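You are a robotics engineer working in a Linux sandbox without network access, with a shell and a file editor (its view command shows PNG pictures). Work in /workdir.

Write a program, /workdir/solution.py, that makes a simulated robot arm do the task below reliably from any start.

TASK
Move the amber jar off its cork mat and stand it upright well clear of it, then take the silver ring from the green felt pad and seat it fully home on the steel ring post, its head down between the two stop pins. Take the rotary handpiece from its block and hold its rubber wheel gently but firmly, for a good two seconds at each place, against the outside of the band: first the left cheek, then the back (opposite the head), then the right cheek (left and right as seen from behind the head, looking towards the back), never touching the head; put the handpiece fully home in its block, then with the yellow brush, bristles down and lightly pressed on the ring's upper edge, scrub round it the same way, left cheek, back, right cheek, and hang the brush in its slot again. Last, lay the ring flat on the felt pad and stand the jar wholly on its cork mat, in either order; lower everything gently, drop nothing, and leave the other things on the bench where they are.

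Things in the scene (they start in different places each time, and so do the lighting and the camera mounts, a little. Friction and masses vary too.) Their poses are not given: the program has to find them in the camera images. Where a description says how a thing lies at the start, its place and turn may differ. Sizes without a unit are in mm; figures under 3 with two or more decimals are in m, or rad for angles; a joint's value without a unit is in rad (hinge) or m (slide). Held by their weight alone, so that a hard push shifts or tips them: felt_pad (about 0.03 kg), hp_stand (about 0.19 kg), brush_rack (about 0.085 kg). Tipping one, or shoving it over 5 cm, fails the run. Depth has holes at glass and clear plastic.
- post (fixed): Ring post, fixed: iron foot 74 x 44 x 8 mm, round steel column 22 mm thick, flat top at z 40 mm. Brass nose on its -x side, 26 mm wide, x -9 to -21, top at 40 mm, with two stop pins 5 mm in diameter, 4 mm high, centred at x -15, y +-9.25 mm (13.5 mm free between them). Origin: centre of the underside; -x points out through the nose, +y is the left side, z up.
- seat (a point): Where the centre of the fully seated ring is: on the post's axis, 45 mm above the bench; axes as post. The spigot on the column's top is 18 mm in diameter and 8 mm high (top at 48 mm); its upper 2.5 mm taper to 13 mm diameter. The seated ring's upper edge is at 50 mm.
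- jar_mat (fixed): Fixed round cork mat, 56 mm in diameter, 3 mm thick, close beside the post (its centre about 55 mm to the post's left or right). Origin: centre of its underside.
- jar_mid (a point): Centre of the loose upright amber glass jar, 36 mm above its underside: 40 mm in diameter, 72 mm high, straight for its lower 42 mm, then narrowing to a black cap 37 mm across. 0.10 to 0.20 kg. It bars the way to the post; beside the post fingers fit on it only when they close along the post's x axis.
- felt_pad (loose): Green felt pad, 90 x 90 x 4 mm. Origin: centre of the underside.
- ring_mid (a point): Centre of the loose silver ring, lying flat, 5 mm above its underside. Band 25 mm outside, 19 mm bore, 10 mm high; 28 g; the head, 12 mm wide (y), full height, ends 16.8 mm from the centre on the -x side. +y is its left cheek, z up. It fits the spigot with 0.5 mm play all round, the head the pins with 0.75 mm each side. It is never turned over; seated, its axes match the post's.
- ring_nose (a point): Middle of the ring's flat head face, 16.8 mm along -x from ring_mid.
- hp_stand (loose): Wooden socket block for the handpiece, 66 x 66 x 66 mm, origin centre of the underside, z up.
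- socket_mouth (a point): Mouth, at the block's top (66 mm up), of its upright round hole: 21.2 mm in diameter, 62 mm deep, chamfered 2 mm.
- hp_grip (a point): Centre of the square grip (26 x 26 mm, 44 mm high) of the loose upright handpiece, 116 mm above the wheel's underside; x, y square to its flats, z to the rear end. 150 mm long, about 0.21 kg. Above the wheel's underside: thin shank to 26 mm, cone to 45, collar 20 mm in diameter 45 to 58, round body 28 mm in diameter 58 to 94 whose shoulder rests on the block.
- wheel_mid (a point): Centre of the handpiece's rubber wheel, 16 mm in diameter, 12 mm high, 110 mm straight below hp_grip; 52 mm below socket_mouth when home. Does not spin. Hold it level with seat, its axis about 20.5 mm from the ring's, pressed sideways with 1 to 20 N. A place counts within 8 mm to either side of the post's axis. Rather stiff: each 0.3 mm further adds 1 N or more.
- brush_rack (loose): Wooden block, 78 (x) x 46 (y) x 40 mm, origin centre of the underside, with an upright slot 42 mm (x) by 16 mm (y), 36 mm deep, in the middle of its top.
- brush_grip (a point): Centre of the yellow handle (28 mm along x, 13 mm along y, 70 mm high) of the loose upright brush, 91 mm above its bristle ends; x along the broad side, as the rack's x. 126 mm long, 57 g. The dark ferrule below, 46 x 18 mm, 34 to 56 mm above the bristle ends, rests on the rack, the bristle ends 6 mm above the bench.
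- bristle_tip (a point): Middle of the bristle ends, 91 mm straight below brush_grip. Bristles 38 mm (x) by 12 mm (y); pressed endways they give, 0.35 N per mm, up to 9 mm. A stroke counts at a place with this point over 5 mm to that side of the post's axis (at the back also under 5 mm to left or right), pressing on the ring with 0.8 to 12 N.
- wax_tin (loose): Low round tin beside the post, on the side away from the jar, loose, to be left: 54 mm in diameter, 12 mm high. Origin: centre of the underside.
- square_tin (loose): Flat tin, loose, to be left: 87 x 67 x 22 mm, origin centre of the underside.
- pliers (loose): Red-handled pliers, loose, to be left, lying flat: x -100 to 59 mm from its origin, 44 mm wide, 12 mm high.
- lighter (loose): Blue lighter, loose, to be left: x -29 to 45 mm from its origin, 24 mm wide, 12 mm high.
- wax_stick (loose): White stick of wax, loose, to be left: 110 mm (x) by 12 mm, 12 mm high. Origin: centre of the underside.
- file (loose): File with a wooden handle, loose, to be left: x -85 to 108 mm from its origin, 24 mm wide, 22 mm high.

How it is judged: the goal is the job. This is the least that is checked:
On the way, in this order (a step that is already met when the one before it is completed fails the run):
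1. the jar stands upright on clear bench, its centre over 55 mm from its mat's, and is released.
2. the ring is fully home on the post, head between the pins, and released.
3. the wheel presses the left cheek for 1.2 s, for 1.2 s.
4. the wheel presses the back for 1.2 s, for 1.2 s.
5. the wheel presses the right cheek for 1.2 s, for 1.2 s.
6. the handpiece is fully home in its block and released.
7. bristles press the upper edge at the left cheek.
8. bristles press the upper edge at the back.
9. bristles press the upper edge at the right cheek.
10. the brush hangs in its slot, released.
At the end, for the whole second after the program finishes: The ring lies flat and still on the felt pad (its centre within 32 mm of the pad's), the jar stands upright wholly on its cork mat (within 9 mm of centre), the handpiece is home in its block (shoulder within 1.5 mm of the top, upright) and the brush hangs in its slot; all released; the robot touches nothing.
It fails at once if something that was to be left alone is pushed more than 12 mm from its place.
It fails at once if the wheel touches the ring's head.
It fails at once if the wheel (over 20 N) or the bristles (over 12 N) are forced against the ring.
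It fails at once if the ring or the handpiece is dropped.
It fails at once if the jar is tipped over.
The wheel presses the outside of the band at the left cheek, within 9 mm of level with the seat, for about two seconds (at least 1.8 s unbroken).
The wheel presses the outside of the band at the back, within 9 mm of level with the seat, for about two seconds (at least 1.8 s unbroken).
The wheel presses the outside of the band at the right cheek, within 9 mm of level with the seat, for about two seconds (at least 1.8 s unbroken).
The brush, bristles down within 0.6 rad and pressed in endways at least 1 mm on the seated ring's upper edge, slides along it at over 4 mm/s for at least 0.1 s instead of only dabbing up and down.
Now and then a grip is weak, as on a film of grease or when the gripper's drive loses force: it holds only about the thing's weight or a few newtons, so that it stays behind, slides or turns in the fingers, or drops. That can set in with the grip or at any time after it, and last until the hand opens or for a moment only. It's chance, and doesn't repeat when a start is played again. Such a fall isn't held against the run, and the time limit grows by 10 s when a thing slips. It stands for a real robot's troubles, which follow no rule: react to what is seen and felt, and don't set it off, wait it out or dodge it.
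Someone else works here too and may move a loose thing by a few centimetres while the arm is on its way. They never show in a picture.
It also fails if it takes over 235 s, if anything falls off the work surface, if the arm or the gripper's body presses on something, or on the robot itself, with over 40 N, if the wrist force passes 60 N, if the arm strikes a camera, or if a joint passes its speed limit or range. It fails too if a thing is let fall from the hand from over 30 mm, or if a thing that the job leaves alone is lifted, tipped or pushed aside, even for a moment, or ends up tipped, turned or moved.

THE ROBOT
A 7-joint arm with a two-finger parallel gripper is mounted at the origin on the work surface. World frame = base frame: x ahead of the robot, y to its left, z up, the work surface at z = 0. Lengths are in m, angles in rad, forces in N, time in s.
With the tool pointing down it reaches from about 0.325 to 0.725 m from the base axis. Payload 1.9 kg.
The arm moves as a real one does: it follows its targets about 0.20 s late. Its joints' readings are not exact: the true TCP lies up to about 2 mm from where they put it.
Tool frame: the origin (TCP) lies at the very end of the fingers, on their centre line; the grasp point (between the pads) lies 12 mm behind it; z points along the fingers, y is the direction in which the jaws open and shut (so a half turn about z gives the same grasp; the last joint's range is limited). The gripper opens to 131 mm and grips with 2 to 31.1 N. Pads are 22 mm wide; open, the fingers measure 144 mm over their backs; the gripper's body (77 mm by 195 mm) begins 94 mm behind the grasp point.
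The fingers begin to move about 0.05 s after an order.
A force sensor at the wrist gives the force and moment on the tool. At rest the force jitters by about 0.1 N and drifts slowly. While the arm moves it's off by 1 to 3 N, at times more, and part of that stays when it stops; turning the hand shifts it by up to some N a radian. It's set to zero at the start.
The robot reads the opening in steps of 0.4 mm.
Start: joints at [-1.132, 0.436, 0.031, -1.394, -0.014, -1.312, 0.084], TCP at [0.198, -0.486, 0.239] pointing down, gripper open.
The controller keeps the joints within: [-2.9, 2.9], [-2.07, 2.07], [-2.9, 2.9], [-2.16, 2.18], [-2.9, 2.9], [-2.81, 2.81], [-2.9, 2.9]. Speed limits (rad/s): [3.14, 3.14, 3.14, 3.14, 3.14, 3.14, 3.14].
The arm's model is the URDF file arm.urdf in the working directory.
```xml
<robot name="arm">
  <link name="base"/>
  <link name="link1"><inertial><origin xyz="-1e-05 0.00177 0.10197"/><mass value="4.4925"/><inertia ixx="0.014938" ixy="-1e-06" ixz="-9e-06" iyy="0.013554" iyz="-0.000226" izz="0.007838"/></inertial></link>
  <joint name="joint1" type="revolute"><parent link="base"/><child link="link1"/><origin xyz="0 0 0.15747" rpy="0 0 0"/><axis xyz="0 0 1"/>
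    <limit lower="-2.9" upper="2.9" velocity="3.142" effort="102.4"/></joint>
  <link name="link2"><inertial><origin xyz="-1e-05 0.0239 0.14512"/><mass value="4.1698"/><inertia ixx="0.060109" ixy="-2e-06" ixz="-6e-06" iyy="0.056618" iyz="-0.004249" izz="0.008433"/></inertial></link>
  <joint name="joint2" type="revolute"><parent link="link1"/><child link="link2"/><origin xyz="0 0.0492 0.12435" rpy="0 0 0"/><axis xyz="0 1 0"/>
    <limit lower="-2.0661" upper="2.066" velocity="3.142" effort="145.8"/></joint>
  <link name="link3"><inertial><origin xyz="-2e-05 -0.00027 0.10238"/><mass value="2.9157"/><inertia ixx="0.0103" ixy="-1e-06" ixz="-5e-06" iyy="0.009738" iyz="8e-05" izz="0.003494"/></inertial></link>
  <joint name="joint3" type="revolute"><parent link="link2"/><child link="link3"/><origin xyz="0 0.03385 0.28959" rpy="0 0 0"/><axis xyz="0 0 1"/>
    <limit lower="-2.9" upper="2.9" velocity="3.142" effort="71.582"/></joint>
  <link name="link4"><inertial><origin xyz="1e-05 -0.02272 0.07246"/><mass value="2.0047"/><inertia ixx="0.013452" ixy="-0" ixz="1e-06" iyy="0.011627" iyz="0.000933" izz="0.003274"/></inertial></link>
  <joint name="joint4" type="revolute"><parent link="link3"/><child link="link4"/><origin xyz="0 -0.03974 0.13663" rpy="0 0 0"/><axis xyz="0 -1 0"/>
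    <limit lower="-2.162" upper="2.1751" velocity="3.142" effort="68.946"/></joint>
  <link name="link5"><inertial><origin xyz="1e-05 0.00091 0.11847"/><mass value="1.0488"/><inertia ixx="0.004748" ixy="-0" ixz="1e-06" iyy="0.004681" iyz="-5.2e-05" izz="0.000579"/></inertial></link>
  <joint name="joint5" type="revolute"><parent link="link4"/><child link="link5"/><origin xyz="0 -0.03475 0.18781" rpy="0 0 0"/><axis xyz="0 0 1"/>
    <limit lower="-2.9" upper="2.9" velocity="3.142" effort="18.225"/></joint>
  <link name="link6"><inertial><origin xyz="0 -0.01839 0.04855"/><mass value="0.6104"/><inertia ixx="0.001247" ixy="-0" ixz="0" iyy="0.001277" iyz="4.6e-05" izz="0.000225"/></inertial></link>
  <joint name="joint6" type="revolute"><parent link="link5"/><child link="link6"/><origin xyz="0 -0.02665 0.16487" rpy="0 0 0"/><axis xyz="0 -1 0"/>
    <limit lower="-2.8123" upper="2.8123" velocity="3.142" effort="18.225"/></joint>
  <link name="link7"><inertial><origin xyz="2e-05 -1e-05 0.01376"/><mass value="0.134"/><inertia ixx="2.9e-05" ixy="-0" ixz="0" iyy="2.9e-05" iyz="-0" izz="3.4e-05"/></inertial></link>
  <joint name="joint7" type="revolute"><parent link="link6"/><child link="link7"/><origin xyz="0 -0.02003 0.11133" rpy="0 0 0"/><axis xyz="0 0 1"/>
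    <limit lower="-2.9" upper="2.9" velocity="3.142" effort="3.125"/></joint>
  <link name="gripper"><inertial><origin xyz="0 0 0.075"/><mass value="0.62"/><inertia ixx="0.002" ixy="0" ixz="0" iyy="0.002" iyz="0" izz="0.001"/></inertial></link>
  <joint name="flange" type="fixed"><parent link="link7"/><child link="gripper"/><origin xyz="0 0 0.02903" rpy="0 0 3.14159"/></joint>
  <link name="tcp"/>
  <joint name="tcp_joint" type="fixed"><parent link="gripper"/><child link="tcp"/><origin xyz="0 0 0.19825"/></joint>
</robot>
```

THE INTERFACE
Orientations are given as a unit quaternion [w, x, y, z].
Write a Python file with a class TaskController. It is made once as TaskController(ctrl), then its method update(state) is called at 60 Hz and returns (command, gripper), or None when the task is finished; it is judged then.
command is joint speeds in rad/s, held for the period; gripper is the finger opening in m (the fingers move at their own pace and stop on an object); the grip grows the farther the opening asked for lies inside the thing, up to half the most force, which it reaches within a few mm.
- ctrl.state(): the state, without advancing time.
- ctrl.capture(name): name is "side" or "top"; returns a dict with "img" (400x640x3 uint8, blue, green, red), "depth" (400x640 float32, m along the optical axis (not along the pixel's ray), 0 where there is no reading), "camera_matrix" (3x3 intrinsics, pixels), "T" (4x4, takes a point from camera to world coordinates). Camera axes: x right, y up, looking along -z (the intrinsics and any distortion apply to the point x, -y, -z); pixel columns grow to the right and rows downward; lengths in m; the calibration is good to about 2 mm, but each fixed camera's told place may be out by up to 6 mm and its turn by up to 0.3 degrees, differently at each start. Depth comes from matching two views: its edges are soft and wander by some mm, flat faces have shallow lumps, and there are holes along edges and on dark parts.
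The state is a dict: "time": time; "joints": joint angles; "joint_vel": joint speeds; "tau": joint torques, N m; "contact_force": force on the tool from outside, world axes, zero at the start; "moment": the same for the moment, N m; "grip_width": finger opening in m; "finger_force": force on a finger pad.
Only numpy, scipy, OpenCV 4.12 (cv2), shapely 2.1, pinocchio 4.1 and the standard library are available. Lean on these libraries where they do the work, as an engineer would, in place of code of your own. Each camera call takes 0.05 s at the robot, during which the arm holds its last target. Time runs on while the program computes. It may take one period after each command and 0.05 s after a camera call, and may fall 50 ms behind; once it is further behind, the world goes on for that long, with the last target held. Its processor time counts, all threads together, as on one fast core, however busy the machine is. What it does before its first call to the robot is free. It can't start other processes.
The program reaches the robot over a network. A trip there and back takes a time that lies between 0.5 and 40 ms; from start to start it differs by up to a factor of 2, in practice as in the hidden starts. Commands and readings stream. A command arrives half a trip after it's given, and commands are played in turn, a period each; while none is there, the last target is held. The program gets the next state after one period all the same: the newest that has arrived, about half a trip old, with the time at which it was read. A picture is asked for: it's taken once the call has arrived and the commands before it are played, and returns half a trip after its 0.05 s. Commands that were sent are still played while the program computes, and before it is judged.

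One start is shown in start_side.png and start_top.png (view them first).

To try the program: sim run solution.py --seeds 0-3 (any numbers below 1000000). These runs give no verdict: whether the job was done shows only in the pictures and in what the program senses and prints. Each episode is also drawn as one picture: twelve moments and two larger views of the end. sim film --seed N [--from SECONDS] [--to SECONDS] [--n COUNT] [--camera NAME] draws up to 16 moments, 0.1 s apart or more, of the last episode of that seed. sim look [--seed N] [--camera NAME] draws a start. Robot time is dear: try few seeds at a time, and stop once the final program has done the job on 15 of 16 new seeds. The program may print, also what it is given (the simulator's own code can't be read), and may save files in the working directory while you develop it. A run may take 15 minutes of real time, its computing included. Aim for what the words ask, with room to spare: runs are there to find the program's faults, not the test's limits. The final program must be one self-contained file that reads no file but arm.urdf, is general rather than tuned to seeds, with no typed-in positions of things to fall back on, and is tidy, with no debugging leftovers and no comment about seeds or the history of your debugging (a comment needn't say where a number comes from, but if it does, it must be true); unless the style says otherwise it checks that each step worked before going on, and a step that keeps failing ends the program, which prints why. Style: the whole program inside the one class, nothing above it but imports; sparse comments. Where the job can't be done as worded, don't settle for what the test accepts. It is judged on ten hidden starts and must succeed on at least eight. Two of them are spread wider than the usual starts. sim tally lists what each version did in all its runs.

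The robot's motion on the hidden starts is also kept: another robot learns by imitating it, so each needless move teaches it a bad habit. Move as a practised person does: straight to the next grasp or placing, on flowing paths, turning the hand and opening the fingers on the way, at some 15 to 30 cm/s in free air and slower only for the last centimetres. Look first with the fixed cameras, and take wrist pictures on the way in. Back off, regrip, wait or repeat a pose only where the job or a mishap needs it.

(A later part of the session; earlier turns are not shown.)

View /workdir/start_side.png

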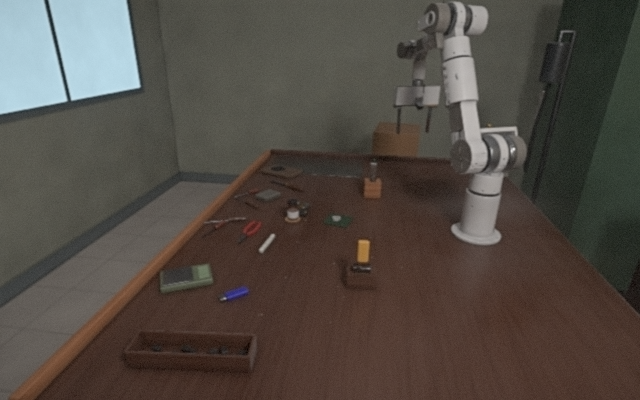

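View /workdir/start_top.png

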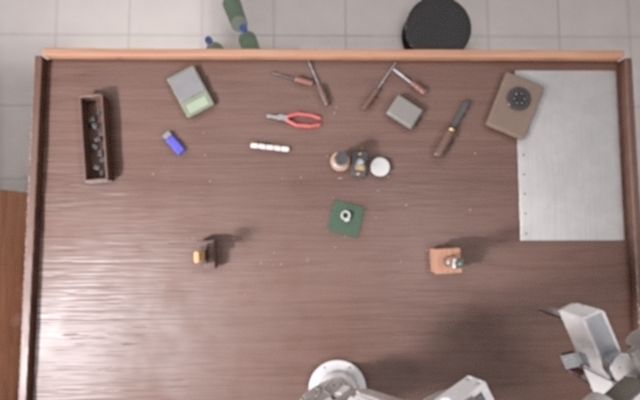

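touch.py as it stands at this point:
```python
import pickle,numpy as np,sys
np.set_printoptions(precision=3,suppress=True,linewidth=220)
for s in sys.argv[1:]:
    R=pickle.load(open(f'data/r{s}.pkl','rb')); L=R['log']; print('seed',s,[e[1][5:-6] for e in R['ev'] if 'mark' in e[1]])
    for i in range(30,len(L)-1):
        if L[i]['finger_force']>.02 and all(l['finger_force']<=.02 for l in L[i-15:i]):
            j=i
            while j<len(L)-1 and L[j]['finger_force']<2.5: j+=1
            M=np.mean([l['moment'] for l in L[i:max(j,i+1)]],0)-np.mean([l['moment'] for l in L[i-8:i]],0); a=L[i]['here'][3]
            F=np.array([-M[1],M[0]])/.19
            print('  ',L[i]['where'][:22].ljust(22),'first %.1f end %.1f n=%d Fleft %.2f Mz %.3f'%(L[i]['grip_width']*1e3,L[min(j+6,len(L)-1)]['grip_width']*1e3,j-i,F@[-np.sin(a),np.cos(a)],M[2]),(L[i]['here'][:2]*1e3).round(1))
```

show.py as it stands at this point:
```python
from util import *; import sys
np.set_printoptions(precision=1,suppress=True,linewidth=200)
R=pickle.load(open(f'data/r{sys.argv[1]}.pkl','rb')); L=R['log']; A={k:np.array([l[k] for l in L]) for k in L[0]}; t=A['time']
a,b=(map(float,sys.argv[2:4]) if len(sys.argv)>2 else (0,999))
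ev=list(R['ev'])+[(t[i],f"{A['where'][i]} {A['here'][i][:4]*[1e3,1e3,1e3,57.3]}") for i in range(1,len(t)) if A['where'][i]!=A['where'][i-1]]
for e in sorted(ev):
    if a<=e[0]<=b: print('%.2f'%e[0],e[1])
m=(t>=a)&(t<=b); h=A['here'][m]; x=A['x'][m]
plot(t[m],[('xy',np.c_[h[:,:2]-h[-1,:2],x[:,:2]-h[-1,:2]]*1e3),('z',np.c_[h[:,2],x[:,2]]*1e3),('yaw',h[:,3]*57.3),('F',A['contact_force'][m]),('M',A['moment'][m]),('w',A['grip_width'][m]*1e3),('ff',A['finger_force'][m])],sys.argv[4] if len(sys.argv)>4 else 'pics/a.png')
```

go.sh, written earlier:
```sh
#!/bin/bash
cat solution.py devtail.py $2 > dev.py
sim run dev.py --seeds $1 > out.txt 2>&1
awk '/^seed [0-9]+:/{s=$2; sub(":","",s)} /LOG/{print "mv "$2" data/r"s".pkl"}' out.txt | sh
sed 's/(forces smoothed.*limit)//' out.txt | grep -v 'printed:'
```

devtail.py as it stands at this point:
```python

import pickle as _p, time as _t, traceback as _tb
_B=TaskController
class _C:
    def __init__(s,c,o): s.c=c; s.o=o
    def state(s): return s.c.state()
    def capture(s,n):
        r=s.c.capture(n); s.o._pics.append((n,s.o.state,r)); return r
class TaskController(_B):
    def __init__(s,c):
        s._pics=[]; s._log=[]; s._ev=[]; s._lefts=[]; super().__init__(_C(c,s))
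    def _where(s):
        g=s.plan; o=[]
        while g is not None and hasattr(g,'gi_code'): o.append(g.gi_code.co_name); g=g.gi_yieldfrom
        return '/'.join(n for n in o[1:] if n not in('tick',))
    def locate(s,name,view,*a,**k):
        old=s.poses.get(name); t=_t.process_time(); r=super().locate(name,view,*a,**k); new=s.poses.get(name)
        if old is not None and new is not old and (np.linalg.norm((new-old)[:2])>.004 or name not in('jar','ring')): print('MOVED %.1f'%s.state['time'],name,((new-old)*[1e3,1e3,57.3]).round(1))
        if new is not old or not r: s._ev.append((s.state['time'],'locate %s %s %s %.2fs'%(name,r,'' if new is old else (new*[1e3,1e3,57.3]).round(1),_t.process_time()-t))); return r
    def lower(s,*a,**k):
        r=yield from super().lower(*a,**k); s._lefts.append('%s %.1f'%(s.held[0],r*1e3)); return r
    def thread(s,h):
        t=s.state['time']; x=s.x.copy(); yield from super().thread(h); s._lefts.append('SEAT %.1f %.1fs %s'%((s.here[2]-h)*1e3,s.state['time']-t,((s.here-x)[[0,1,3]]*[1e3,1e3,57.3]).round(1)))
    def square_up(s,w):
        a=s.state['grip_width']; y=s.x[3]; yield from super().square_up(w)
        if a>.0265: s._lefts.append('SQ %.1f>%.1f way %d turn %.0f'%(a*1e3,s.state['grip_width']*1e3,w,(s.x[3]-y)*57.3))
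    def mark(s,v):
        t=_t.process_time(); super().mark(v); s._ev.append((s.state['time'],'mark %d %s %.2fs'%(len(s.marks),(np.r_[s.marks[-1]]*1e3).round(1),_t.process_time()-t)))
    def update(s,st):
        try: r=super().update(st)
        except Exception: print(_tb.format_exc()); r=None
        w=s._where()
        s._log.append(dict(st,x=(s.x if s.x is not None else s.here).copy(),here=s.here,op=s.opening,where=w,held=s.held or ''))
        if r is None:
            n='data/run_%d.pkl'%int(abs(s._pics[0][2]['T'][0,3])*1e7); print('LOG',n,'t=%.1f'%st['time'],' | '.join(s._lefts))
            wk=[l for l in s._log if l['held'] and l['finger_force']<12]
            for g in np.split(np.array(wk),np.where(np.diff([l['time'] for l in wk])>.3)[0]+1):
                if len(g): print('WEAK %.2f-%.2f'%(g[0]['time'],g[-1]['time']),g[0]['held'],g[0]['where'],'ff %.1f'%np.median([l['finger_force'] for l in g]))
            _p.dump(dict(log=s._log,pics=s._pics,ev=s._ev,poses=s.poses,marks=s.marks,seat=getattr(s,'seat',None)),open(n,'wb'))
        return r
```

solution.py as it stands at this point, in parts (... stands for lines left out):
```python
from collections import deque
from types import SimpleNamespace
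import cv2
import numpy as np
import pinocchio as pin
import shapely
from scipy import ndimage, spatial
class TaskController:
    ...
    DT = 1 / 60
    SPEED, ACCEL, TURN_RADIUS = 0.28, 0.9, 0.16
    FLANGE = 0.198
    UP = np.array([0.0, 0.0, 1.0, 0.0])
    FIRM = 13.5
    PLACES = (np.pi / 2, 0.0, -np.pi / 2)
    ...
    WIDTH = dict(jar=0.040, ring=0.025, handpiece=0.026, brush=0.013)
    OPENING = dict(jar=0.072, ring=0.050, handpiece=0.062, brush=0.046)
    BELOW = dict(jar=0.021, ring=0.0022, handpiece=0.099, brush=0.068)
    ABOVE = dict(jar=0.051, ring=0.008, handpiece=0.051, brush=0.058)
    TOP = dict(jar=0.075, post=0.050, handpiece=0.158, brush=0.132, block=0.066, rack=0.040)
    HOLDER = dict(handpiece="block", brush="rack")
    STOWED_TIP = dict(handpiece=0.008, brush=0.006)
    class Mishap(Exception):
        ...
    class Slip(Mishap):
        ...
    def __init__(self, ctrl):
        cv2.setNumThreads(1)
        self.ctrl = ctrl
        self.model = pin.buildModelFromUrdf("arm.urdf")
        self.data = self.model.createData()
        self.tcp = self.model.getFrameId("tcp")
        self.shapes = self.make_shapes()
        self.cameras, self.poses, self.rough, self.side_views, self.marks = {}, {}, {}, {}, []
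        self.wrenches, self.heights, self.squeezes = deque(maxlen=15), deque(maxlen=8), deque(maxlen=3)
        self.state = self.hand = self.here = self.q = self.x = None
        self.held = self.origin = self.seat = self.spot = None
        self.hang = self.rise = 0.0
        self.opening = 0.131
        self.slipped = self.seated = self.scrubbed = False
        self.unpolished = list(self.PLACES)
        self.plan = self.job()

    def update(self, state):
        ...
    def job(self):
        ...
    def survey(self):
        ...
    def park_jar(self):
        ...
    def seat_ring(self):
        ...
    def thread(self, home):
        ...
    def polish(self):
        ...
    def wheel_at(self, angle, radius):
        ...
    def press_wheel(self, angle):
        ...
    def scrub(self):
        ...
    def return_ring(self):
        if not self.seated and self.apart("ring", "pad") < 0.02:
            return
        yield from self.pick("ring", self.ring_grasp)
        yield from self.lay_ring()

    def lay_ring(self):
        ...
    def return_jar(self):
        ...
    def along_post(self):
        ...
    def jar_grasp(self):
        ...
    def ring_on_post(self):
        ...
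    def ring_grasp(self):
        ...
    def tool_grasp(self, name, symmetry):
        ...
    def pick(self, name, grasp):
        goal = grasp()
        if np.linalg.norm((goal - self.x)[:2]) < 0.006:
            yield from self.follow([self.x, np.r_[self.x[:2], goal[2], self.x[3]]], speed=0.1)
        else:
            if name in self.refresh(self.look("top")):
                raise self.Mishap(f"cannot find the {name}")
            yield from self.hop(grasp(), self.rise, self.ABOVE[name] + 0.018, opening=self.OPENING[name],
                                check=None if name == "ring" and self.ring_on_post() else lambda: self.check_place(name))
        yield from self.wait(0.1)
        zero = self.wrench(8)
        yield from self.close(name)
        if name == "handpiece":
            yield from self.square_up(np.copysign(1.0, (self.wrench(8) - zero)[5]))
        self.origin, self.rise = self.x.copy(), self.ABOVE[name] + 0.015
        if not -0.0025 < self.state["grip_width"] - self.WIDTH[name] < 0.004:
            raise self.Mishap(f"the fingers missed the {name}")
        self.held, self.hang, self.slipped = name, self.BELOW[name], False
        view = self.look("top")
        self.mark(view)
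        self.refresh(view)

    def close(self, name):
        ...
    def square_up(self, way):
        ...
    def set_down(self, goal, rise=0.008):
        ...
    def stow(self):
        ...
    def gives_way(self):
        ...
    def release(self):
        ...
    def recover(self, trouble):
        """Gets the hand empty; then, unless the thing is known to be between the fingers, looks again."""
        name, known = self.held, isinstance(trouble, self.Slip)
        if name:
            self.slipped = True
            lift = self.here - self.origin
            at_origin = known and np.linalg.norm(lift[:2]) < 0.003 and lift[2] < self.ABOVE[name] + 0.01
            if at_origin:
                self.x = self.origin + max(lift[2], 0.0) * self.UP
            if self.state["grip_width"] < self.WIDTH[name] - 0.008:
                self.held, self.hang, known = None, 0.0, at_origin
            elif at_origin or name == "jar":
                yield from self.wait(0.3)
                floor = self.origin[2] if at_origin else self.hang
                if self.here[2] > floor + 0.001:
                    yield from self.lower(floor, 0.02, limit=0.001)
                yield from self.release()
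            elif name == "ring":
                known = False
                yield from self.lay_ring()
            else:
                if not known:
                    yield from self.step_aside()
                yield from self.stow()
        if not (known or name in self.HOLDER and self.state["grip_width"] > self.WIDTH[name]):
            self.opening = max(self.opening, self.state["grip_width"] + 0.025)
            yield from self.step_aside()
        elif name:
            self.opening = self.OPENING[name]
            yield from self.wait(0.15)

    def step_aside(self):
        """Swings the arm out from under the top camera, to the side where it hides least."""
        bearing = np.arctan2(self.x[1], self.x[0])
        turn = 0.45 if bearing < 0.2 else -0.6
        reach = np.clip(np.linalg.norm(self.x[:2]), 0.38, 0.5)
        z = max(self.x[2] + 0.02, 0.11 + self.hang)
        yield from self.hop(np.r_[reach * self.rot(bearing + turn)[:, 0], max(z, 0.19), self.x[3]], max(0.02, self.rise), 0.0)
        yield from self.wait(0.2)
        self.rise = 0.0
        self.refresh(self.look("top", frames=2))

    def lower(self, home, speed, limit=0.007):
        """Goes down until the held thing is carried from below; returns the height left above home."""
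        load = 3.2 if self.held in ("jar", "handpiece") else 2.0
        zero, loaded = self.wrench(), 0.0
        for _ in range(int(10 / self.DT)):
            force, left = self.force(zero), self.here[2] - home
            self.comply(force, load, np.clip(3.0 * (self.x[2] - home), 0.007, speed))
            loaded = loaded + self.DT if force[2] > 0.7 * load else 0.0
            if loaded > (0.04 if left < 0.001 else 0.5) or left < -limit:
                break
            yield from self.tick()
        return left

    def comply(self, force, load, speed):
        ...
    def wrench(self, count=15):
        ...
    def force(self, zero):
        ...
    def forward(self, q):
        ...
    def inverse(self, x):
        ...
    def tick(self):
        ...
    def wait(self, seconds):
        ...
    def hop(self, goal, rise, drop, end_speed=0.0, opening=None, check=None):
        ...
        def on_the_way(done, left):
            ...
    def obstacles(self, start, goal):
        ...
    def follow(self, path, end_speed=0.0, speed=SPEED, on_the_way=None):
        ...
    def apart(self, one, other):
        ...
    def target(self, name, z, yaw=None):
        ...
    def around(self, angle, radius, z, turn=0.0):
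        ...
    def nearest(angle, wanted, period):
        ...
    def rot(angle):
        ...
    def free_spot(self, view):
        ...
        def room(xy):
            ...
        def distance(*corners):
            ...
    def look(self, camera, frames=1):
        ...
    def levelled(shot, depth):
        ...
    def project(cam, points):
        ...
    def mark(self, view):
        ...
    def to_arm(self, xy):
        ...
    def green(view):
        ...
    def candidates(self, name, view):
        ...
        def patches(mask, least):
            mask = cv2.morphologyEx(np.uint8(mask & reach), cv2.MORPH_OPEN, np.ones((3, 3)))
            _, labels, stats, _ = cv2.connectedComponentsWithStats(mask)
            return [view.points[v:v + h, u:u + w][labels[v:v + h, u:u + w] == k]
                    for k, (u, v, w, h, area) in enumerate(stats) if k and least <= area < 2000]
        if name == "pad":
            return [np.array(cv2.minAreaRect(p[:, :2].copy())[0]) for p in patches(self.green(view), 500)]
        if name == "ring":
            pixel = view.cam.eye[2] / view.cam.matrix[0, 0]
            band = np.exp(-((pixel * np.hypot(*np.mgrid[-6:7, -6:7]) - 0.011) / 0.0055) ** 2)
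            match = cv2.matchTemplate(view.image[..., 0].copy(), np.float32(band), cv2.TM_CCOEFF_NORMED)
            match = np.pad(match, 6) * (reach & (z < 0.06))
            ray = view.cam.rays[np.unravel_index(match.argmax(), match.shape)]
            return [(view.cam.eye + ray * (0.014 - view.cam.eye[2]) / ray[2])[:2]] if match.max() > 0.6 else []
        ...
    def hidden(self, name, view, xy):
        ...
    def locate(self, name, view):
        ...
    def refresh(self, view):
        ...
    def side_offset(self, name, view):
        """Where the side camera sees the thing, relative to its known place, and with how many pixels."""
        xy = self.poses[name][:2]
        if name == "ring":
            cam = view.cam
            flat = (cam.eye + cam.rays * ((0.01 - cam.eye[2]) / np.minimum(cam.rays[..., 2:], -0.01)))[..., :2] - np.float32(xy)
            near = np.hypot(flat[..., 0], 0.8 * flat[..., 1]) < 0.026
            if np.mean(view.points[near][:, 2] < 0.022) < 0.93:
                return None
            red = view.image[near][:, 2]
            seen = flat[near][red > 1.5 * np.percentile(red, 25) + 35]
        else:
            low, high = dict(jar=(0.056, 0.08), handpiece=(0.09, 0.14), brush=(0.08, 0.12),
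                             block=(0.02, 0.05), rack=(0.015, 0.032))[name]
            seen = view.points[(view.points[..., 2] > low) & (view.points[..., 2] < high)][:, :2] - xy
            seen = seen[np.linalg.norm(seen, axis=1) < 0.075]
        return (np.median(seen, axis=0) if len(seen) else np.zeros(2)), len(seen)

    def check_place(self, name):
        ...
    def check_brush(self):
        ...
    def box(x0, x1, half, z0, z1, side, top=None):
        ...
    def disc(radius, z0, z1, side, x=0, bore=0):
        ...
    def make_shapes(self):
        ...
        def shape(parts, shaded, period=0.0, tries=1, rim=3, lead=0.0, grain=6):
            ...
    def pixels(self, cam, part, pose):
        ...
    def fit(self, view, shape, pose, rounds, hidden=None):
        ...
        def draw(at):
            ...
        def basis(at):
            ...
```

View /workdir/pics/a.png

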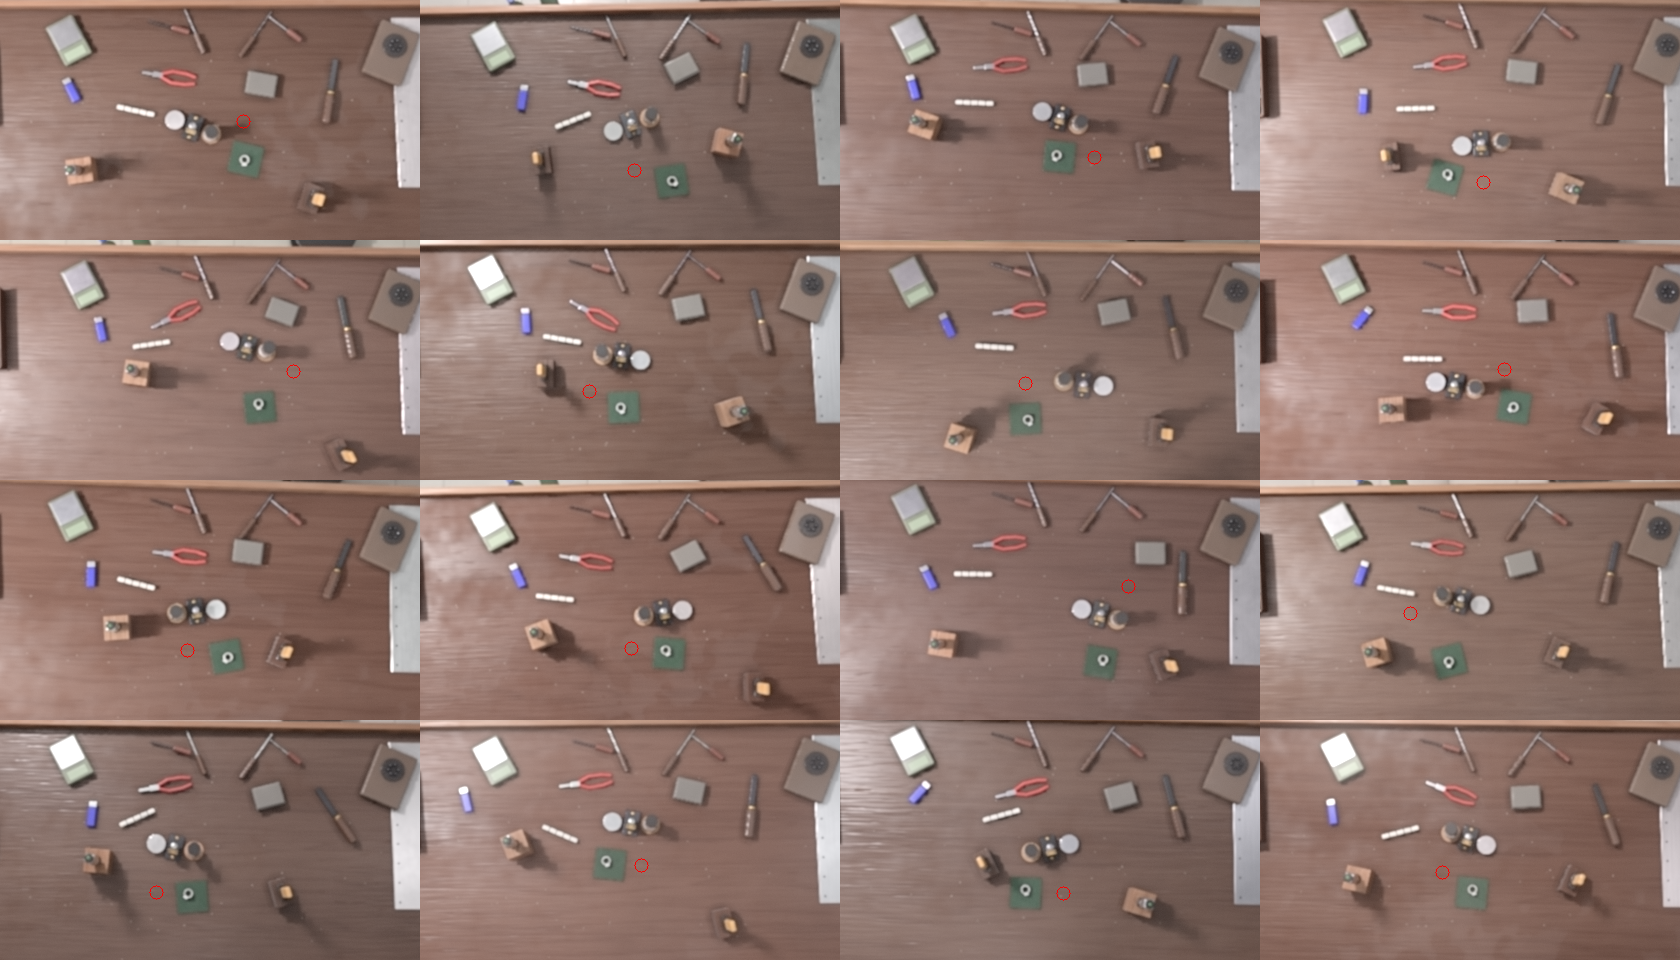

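```bash
cd /workdir; sed -i 's/match.max() > 0.6 /match.max() > 0.7 /; s/red > 1.5 \* np.percentile(red, 25) + 35/red > 1.4 * np.percentile(red, 25) + 25/' solution.py; ./go.sh 1-4; python3 touch.py 1 2 3 4
```

```text
seed 1: ran (13.57 s, 0.82 s of it while the program computed)
  peaks : {'wrist_N': 0.8, 'joint_speed': 0.19}
    park_jar at 1.5 s: cannot find the jar
    park_jar at 3.5 s: cannot find the jar
    park_jar at 5.6 s: cannot find the jar
    park_jar at 7.7 s: cannot find the jar
    park_jar at 9.7 s: cannot find the jar
    park_jar at 12.1 s: cannot find the jar
    Stopped: park_jar keeps failing: cannot find the jar
    LOG data/run_3621597.pkl t=12.1 
seed 2: ran (13.66 s, 0.84 s of it while the program computed)
  peaks : {'wrist_N': 0.8, 'joint_speed': 0.19}
    park_jar at 1.5 s: cannot find the jar
    park_jar at 3.5 s: cannot find the jar
    park_jar at 5.6 s: cannot find the jar
    park_jar at 7.7 s: cannot find the jar
    park_jar at 9.8 s: cannot find the jar
    park_jar at 12.2 s: cannot find the jar
    Stopped: park_jar keeps failing: cannot find the jar
    LOG data/run_3584331.pkl t=12.2 
seed 3: ran (13.62 s, 0.74 s of it while the program computed)
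  peaks : {'wrist_N': 0.8, 'joint_speed': 0.19}
    park_jar at 1.4 s: cannot find the jar
    park_jar at 3.5 s: cannot find the jar
    park_jar at 5.5 s: cannot find the jar
    park_jar at 7.7 s: cannot find the jar
    park_jar at 9.7 s: cannot find the jar
    park_jar at 12.1 s: cannot find the jar
    Stopped: park_jar keeps failing: cannot find the jar
    LOG data/run_3421394.pkl t=12.1 
seed 4: ran (13.54 s, 0.77 s of it while the program computed)
  peaks : {'wrist_N': 0.8, 'joint_speed': 0.19}
    park_jar at 1.5 s: cannot find the jar
    park_jar at 3.5 s: cannot find the jar
    park_jar at 5.5 s: cannot find the jar
    park_jar at 7.6 s: cannot find the jar
    park_jar at 9.7 s: cannot find the jar
    park_jar at 12.1 s: cannot find the jar
    Stopped: park_jar keeps failing: cannot find the jar
    LOG data/run_3777929.pkl t=12.1 
seed 1 drawn, picture: /workdir/pics/film_27_1.png
seed 2 drawn, picture: /workdir/pics/film_27_2.png
seed 3 drawn, picture: /workdir/pics/film_27_3.png
seed 4 drawn, picture: /workdir/pics/film_27_4.png
4 run
seed 1 ['1 [ 196.2 -478.8    1.4   -5.5]']
seed 2 ['1 [ 201.5 -482.    -3.8   -2.3]']
seed 3 ['1 [ 1.994e+02 -4.843e+02 -1.800e+00 -1.000e-01]']
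seed 4 ['1 [ 194.8 -478.9    2.8   -5.5]']
```

```bash
cd /workdir; python3 - <<'E'
s=open('devtail.py').read()
s=s.replace("_t.process_time()-t))); return r","_t.process_time()-t)))\n        return r")
open('devtail.py','w').write(s)
s=open('solution.py').read()
a=s.index("    def step_aside"); b=s.index("    def lower(")
s=s[:a]+'''    def step_aside(self):
        """Swings the arm away from the place it was working on, so that the top camera sees it."""
        bearing, now = np.arctan2(self.focus[1], self.focus[0]), np.arctan2(self.x[1], self.x[0])
        bearing = min((bearing + 0.45, bearing - 0.6), key=lambda b: abs(b - now) + 0.5 * abs(b))
        xy = np.clip(np.linalg.norm(self.x[:2]), 0.38, 0.5) * self.rot(bearing)[:, 0]
        yield from self.hop(np.r_[xy, max(self.x[2], 0.13 + max(self.hang, 0.05)), self.x[3]], max(0.02, self.rise), 0.0)
        yield from self.wait(0.2)
        self.refresh(self.look("top", frames=2))

'''+s[b:]
s=s.replace("        goal = grasp()\n","        goal = self.focus = grasp()\n").replace("self.seat = self.spot = None","self.seat = self.spot = self.focus = None")
s=s.replace("                self.held, self.hang, known = None, 0.0, at_origin\n","                self.held, self.hang, self.focus, known = None, 0.0, self.here, at_origin\n").replace("                yield from self.lay_ring()\n            else","                yield from self.lay_ring()\n                self.focus = self.here\n            else")
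open('solution.py','w').write(s)
E
./go.sh 1-2; python3 touch.py 1 2
```

```text
seed 1: ran (66.56 s, 0.93 s of it while the program computed)
  peaks : {'wrist_N': 5.53, 'joint_speed': 0.56}
    SIDE jar (array([-3.6, -0.1]), 26, 40)
    SIDE ring (array([-0.3, -0.2], dtype=float32), 28, 27)
    SIDE handpiece (array([-0.4, -1. ]), 63, 50)
    SIDE block (array([-1.5,  4.3]), 125, 132)
    SIDE brush (array([0.3, 0.5]), 107, 99)
    SIDE rack (array([ 4.7, -1.9]), 118, 107)
    SIDE jar (array([-5.5,  3.7]), 26, 62)
    LOG data/run_3621597.pkl t=65.1 j 0.2 | SEAT 0.4 1.6s [ 0.1 -0.1  0. ] | SQ 29.6>26.0 way -1 turn -11 | h 0.3 | b 0.2 | r 0.4 | j 0.5
seed 2: ran (67.17 s, 0.82 s of it while the program computed)
  peaks : {'wrist_N': 5.65, 'joint_speed': 0.55}
    SIDE jar (array([ 3.3, -0.3]), 37, 39)
    SIDE ring (array([-0.4,  1. ], dtype=float32), 36, 35)
    MOVED 13.4 jar [-1.8  4.7 65.3]
    SIDE handpiece (array([ 0., -0.]), 142, 154)
    SIDE block (array([ 0.3, -2.9]), 323, 302)
    SIDE brush (array([3.9, 6.7]), 38, 33)
    SIDE rack (array([-24.7,  -3.4]), 80, 41)
    SIDE jar (array([1.2, 1.7]), 37, 40)
    return_jar at 60.9 s: the grip on the jar gave way
    LOG data/run_3584331.pkl t=65.8 j 0.3 | SEAT 0.3 1.5s [ 0.  -0.9 -0. ] | h 0.6 | b 0.2 | r 0.4 | j 0.2
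    WEAK 60.88-61.18 jar return_jar/set_down/hop/follow ff 7.5
seed 1 drawn, picture: /workdir/pics/film_29_1.png
seed 2 drawn, picture: /workdir/pics/film_29_2.png
2 run
seed 1 ['1 [ 196.2 -478.8    1.5   -5.6]', '2 [613.8 -38.7   1.5  -5.4]', '3 [426.7 -98.6   3.4  -4.7]', '4 [ 530.  -252.4    3.8   -6.1]', '5 [493.9 268.3   3.5  -1. ]', '6 [594.7  16.8   3.8  -3.9]', '7 [466.6   5.7   3.8  -3.5]']
   park_jar/pick/close    first 48.9 end 39.4 n=10 Fleft 0.38 Mz -0.001 [615.5 -44.3]
   seat_ring/pick/close   first 26.0 end 23.6 n=3 Fleft -0.12 Mz 0.003 [ 430.2 -103.2]
   polish/pick/close      first 30.3 end 29.6 n=1 Fleft -0.52 Mz -0.016 [ 534.  -258.6]
   polish/pick/square_up/ first 26.8 end 26.0 n=1 Fleft 0.02 Mz 0.001 [ 533.8 -258.6]
   scrub/pick/close       first 15.8 end 13.0 n=4 Fleft 0.19 Mz -0.003 [497.5 267.3]
   return_ring/pick/close first 23.9 end 23.6 n=0 Fleft 0.14 Mz -0.002 [598.6  12.8]
   return_jar/pick/close  first 43.6 end 39.4 n=5 Fleft -0.33 Mz -0.001 [470.5   2.3]
seed 2 ['1 [ 201.4 -482.1   -3.7   -2.3]', '2 [ 5.953e+02 -7.550e+01 -7.000e-01  1.000e-01]', '3 [ 5.066e+02 -8.700e+00 -1.300e+00 -3.000e-01]', '4 [583.4 365.5  -1.7   0.9]', '5 [ 513.4 -269.5   -2.4   -3. ]', '6 [618.  -17.7  -2.1  -1. ]', '7 [ 499.8 -117.7   -1.5   -0.7]', '8 [ 499.7 -117.8   -1.5   -0.6]']
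   park_jar/pick/close    first 44.7 end 39.4 n=6 Fleft 0.40 Mz 0.002 [594.8 -75.5]
   seat_ring/pick/close   first 24.3 end 23.6 n=1 Fleft -0.04 Mz 0.001 [505.3  -9.1]
   polish/pick/close      first 26.4 end 26.0 n=1 Fleft -0.26 Mz 0.002 [581.8 366.3]
   scrub/pick/close       first 14.1 end 13.0 n=2 Fleft -0.04 Mz -0.002 [ 511.1 -272.5]
   return_ring/pick/close first 23.9 end 23.6 n=0 Fleft -0.05 Mz -0.005 [615.9 -18.8]
   return_jar/pick/close  first 44.7 end 39.8 n=6 Fleft -0.30 Mz -0.001 [ 498.5 -118.3]
   return_jar/pick/close  first 40.1 end 39.4 n=1 Fleft -0.42 Mz -0.012 [ 498.1 -118.4]
```

View /workdir/pics/film_29_2.png

```bash
cd /workdir; python3 show.py 2 0 36 pics/a.png >/dev/null; python3 show.py 2 36 70 pics/b.png
```

View /workdir/pics/a.png

View /workdir/pics/b.png

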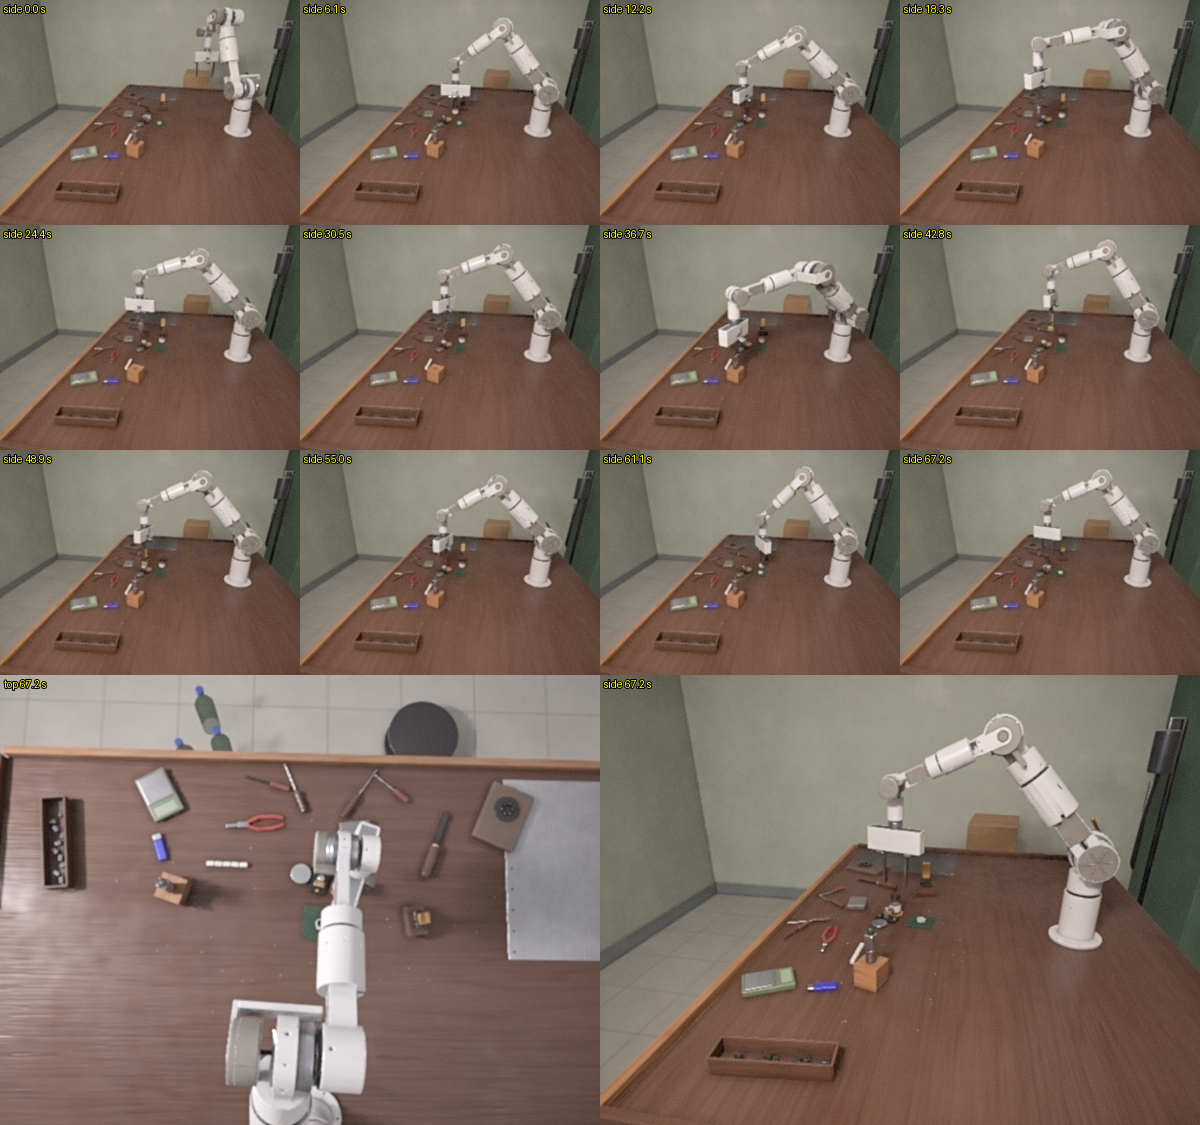

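```text
36.75 polish/stow/release [581.9 366.5 107.6 -18.4]
36.88 scrub/pick/hop/follow [582.3 366.7 107.1 -18.4]
40.86 scrub/pick/wait [ 511.2 -272.4   78.8    9.1]
40.96 scrub/pick/close [ 511.2 -272.5   76.4    9. ]
41.38 mark 5 [ 513.4 -269.5   -2.4   -3. ] 0.02s
41.38 scrub/hop/follow [ 511.1 -272.5   74.3    9. ]
43.63 scrub [618.9  -8.8 132.4 -16.7]
49.02 scrub/stow/hop/follow [610.  -28.2 112.8 -16.7]
50.97 scrub/stow/lower/lower [ 511.4 -271.7  119.6    9. ]
52.67 scrub/stow/release [ 511.3 -272.6   74.2    9. ]
52.80 return_ring/pick/hop/follow [ 511.1 -272.5   73.5    9. ]
55.21 return_ring/pick/wait [615.9 -19.3  47.  -16.7]
55.31 return_ring/pick/close [615.9 -19.   44.7 -16.7]
55.76 mark 6 [618.  -17.7  -2.1  -1. ] 0.02s
55.76 return_ring/lay_ring/set_down/hop/follow [615.9 -18.8  42.8 -16.7]
57.23 return_ring/lay_ring/set_down/lower/lower [501.  -20.6  18.1 -16.7]
58.02 return_ring/lay_ring/set_down/release [499.8 -20.5   6.6 -16.7]
58.17 return_jar/pick/hop/follow [499.6 -20.3   5.7 -16.7]
60.23 return_jar/pick/wait [ 498.4 -118.1   25.3   28.3]
60.33 return_jar/pick/close [ 498.5 -118.2   23.    28.3]
60.77 mark 7 [ 499.8 -117.7   -1.5   -0.7] 0.02s
60.77 return_jar/set_down/hop/follow [ 498.5 -118.5   21.3   28.3]
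60.90 recover/wait [ 498.5 -118.5   21.3   28.3]
61.20 recover/release [ 498.4 -118.5   21.2   28.3]
61.33 recover/wait [ 498.  -118.3   21.    28.3]
61.48 return_jar/pick/follow [ 498.  -118.3   21.1   28.3]
61.52 return_jar/pick/wait [ 497.9 -118.3   21.    28.3]
61.62 return_jar/pick/close [ 498.  -118.4   21.1   28.3]
62.05 mark 8 [ 499.7 -117.8   -1.5   -0.6] 0.03s
62.05 return_jar/set_down/hop/follow [ 498.1 -118.4   21.1   28.3]
63.53 return_jar/set_down/lower/lower [595.8 -74.2  34.4  72.9]
64.43 return_jar/set_down/release [597.2 -73.8  24.2  73.3]
64.57 follow [597.6 -73.9  23.3  73.3]
65.57 wait [596.9 -73.9 105.5  73.3]
65.77  [596.8 -73.9 109.2  73.3]
```

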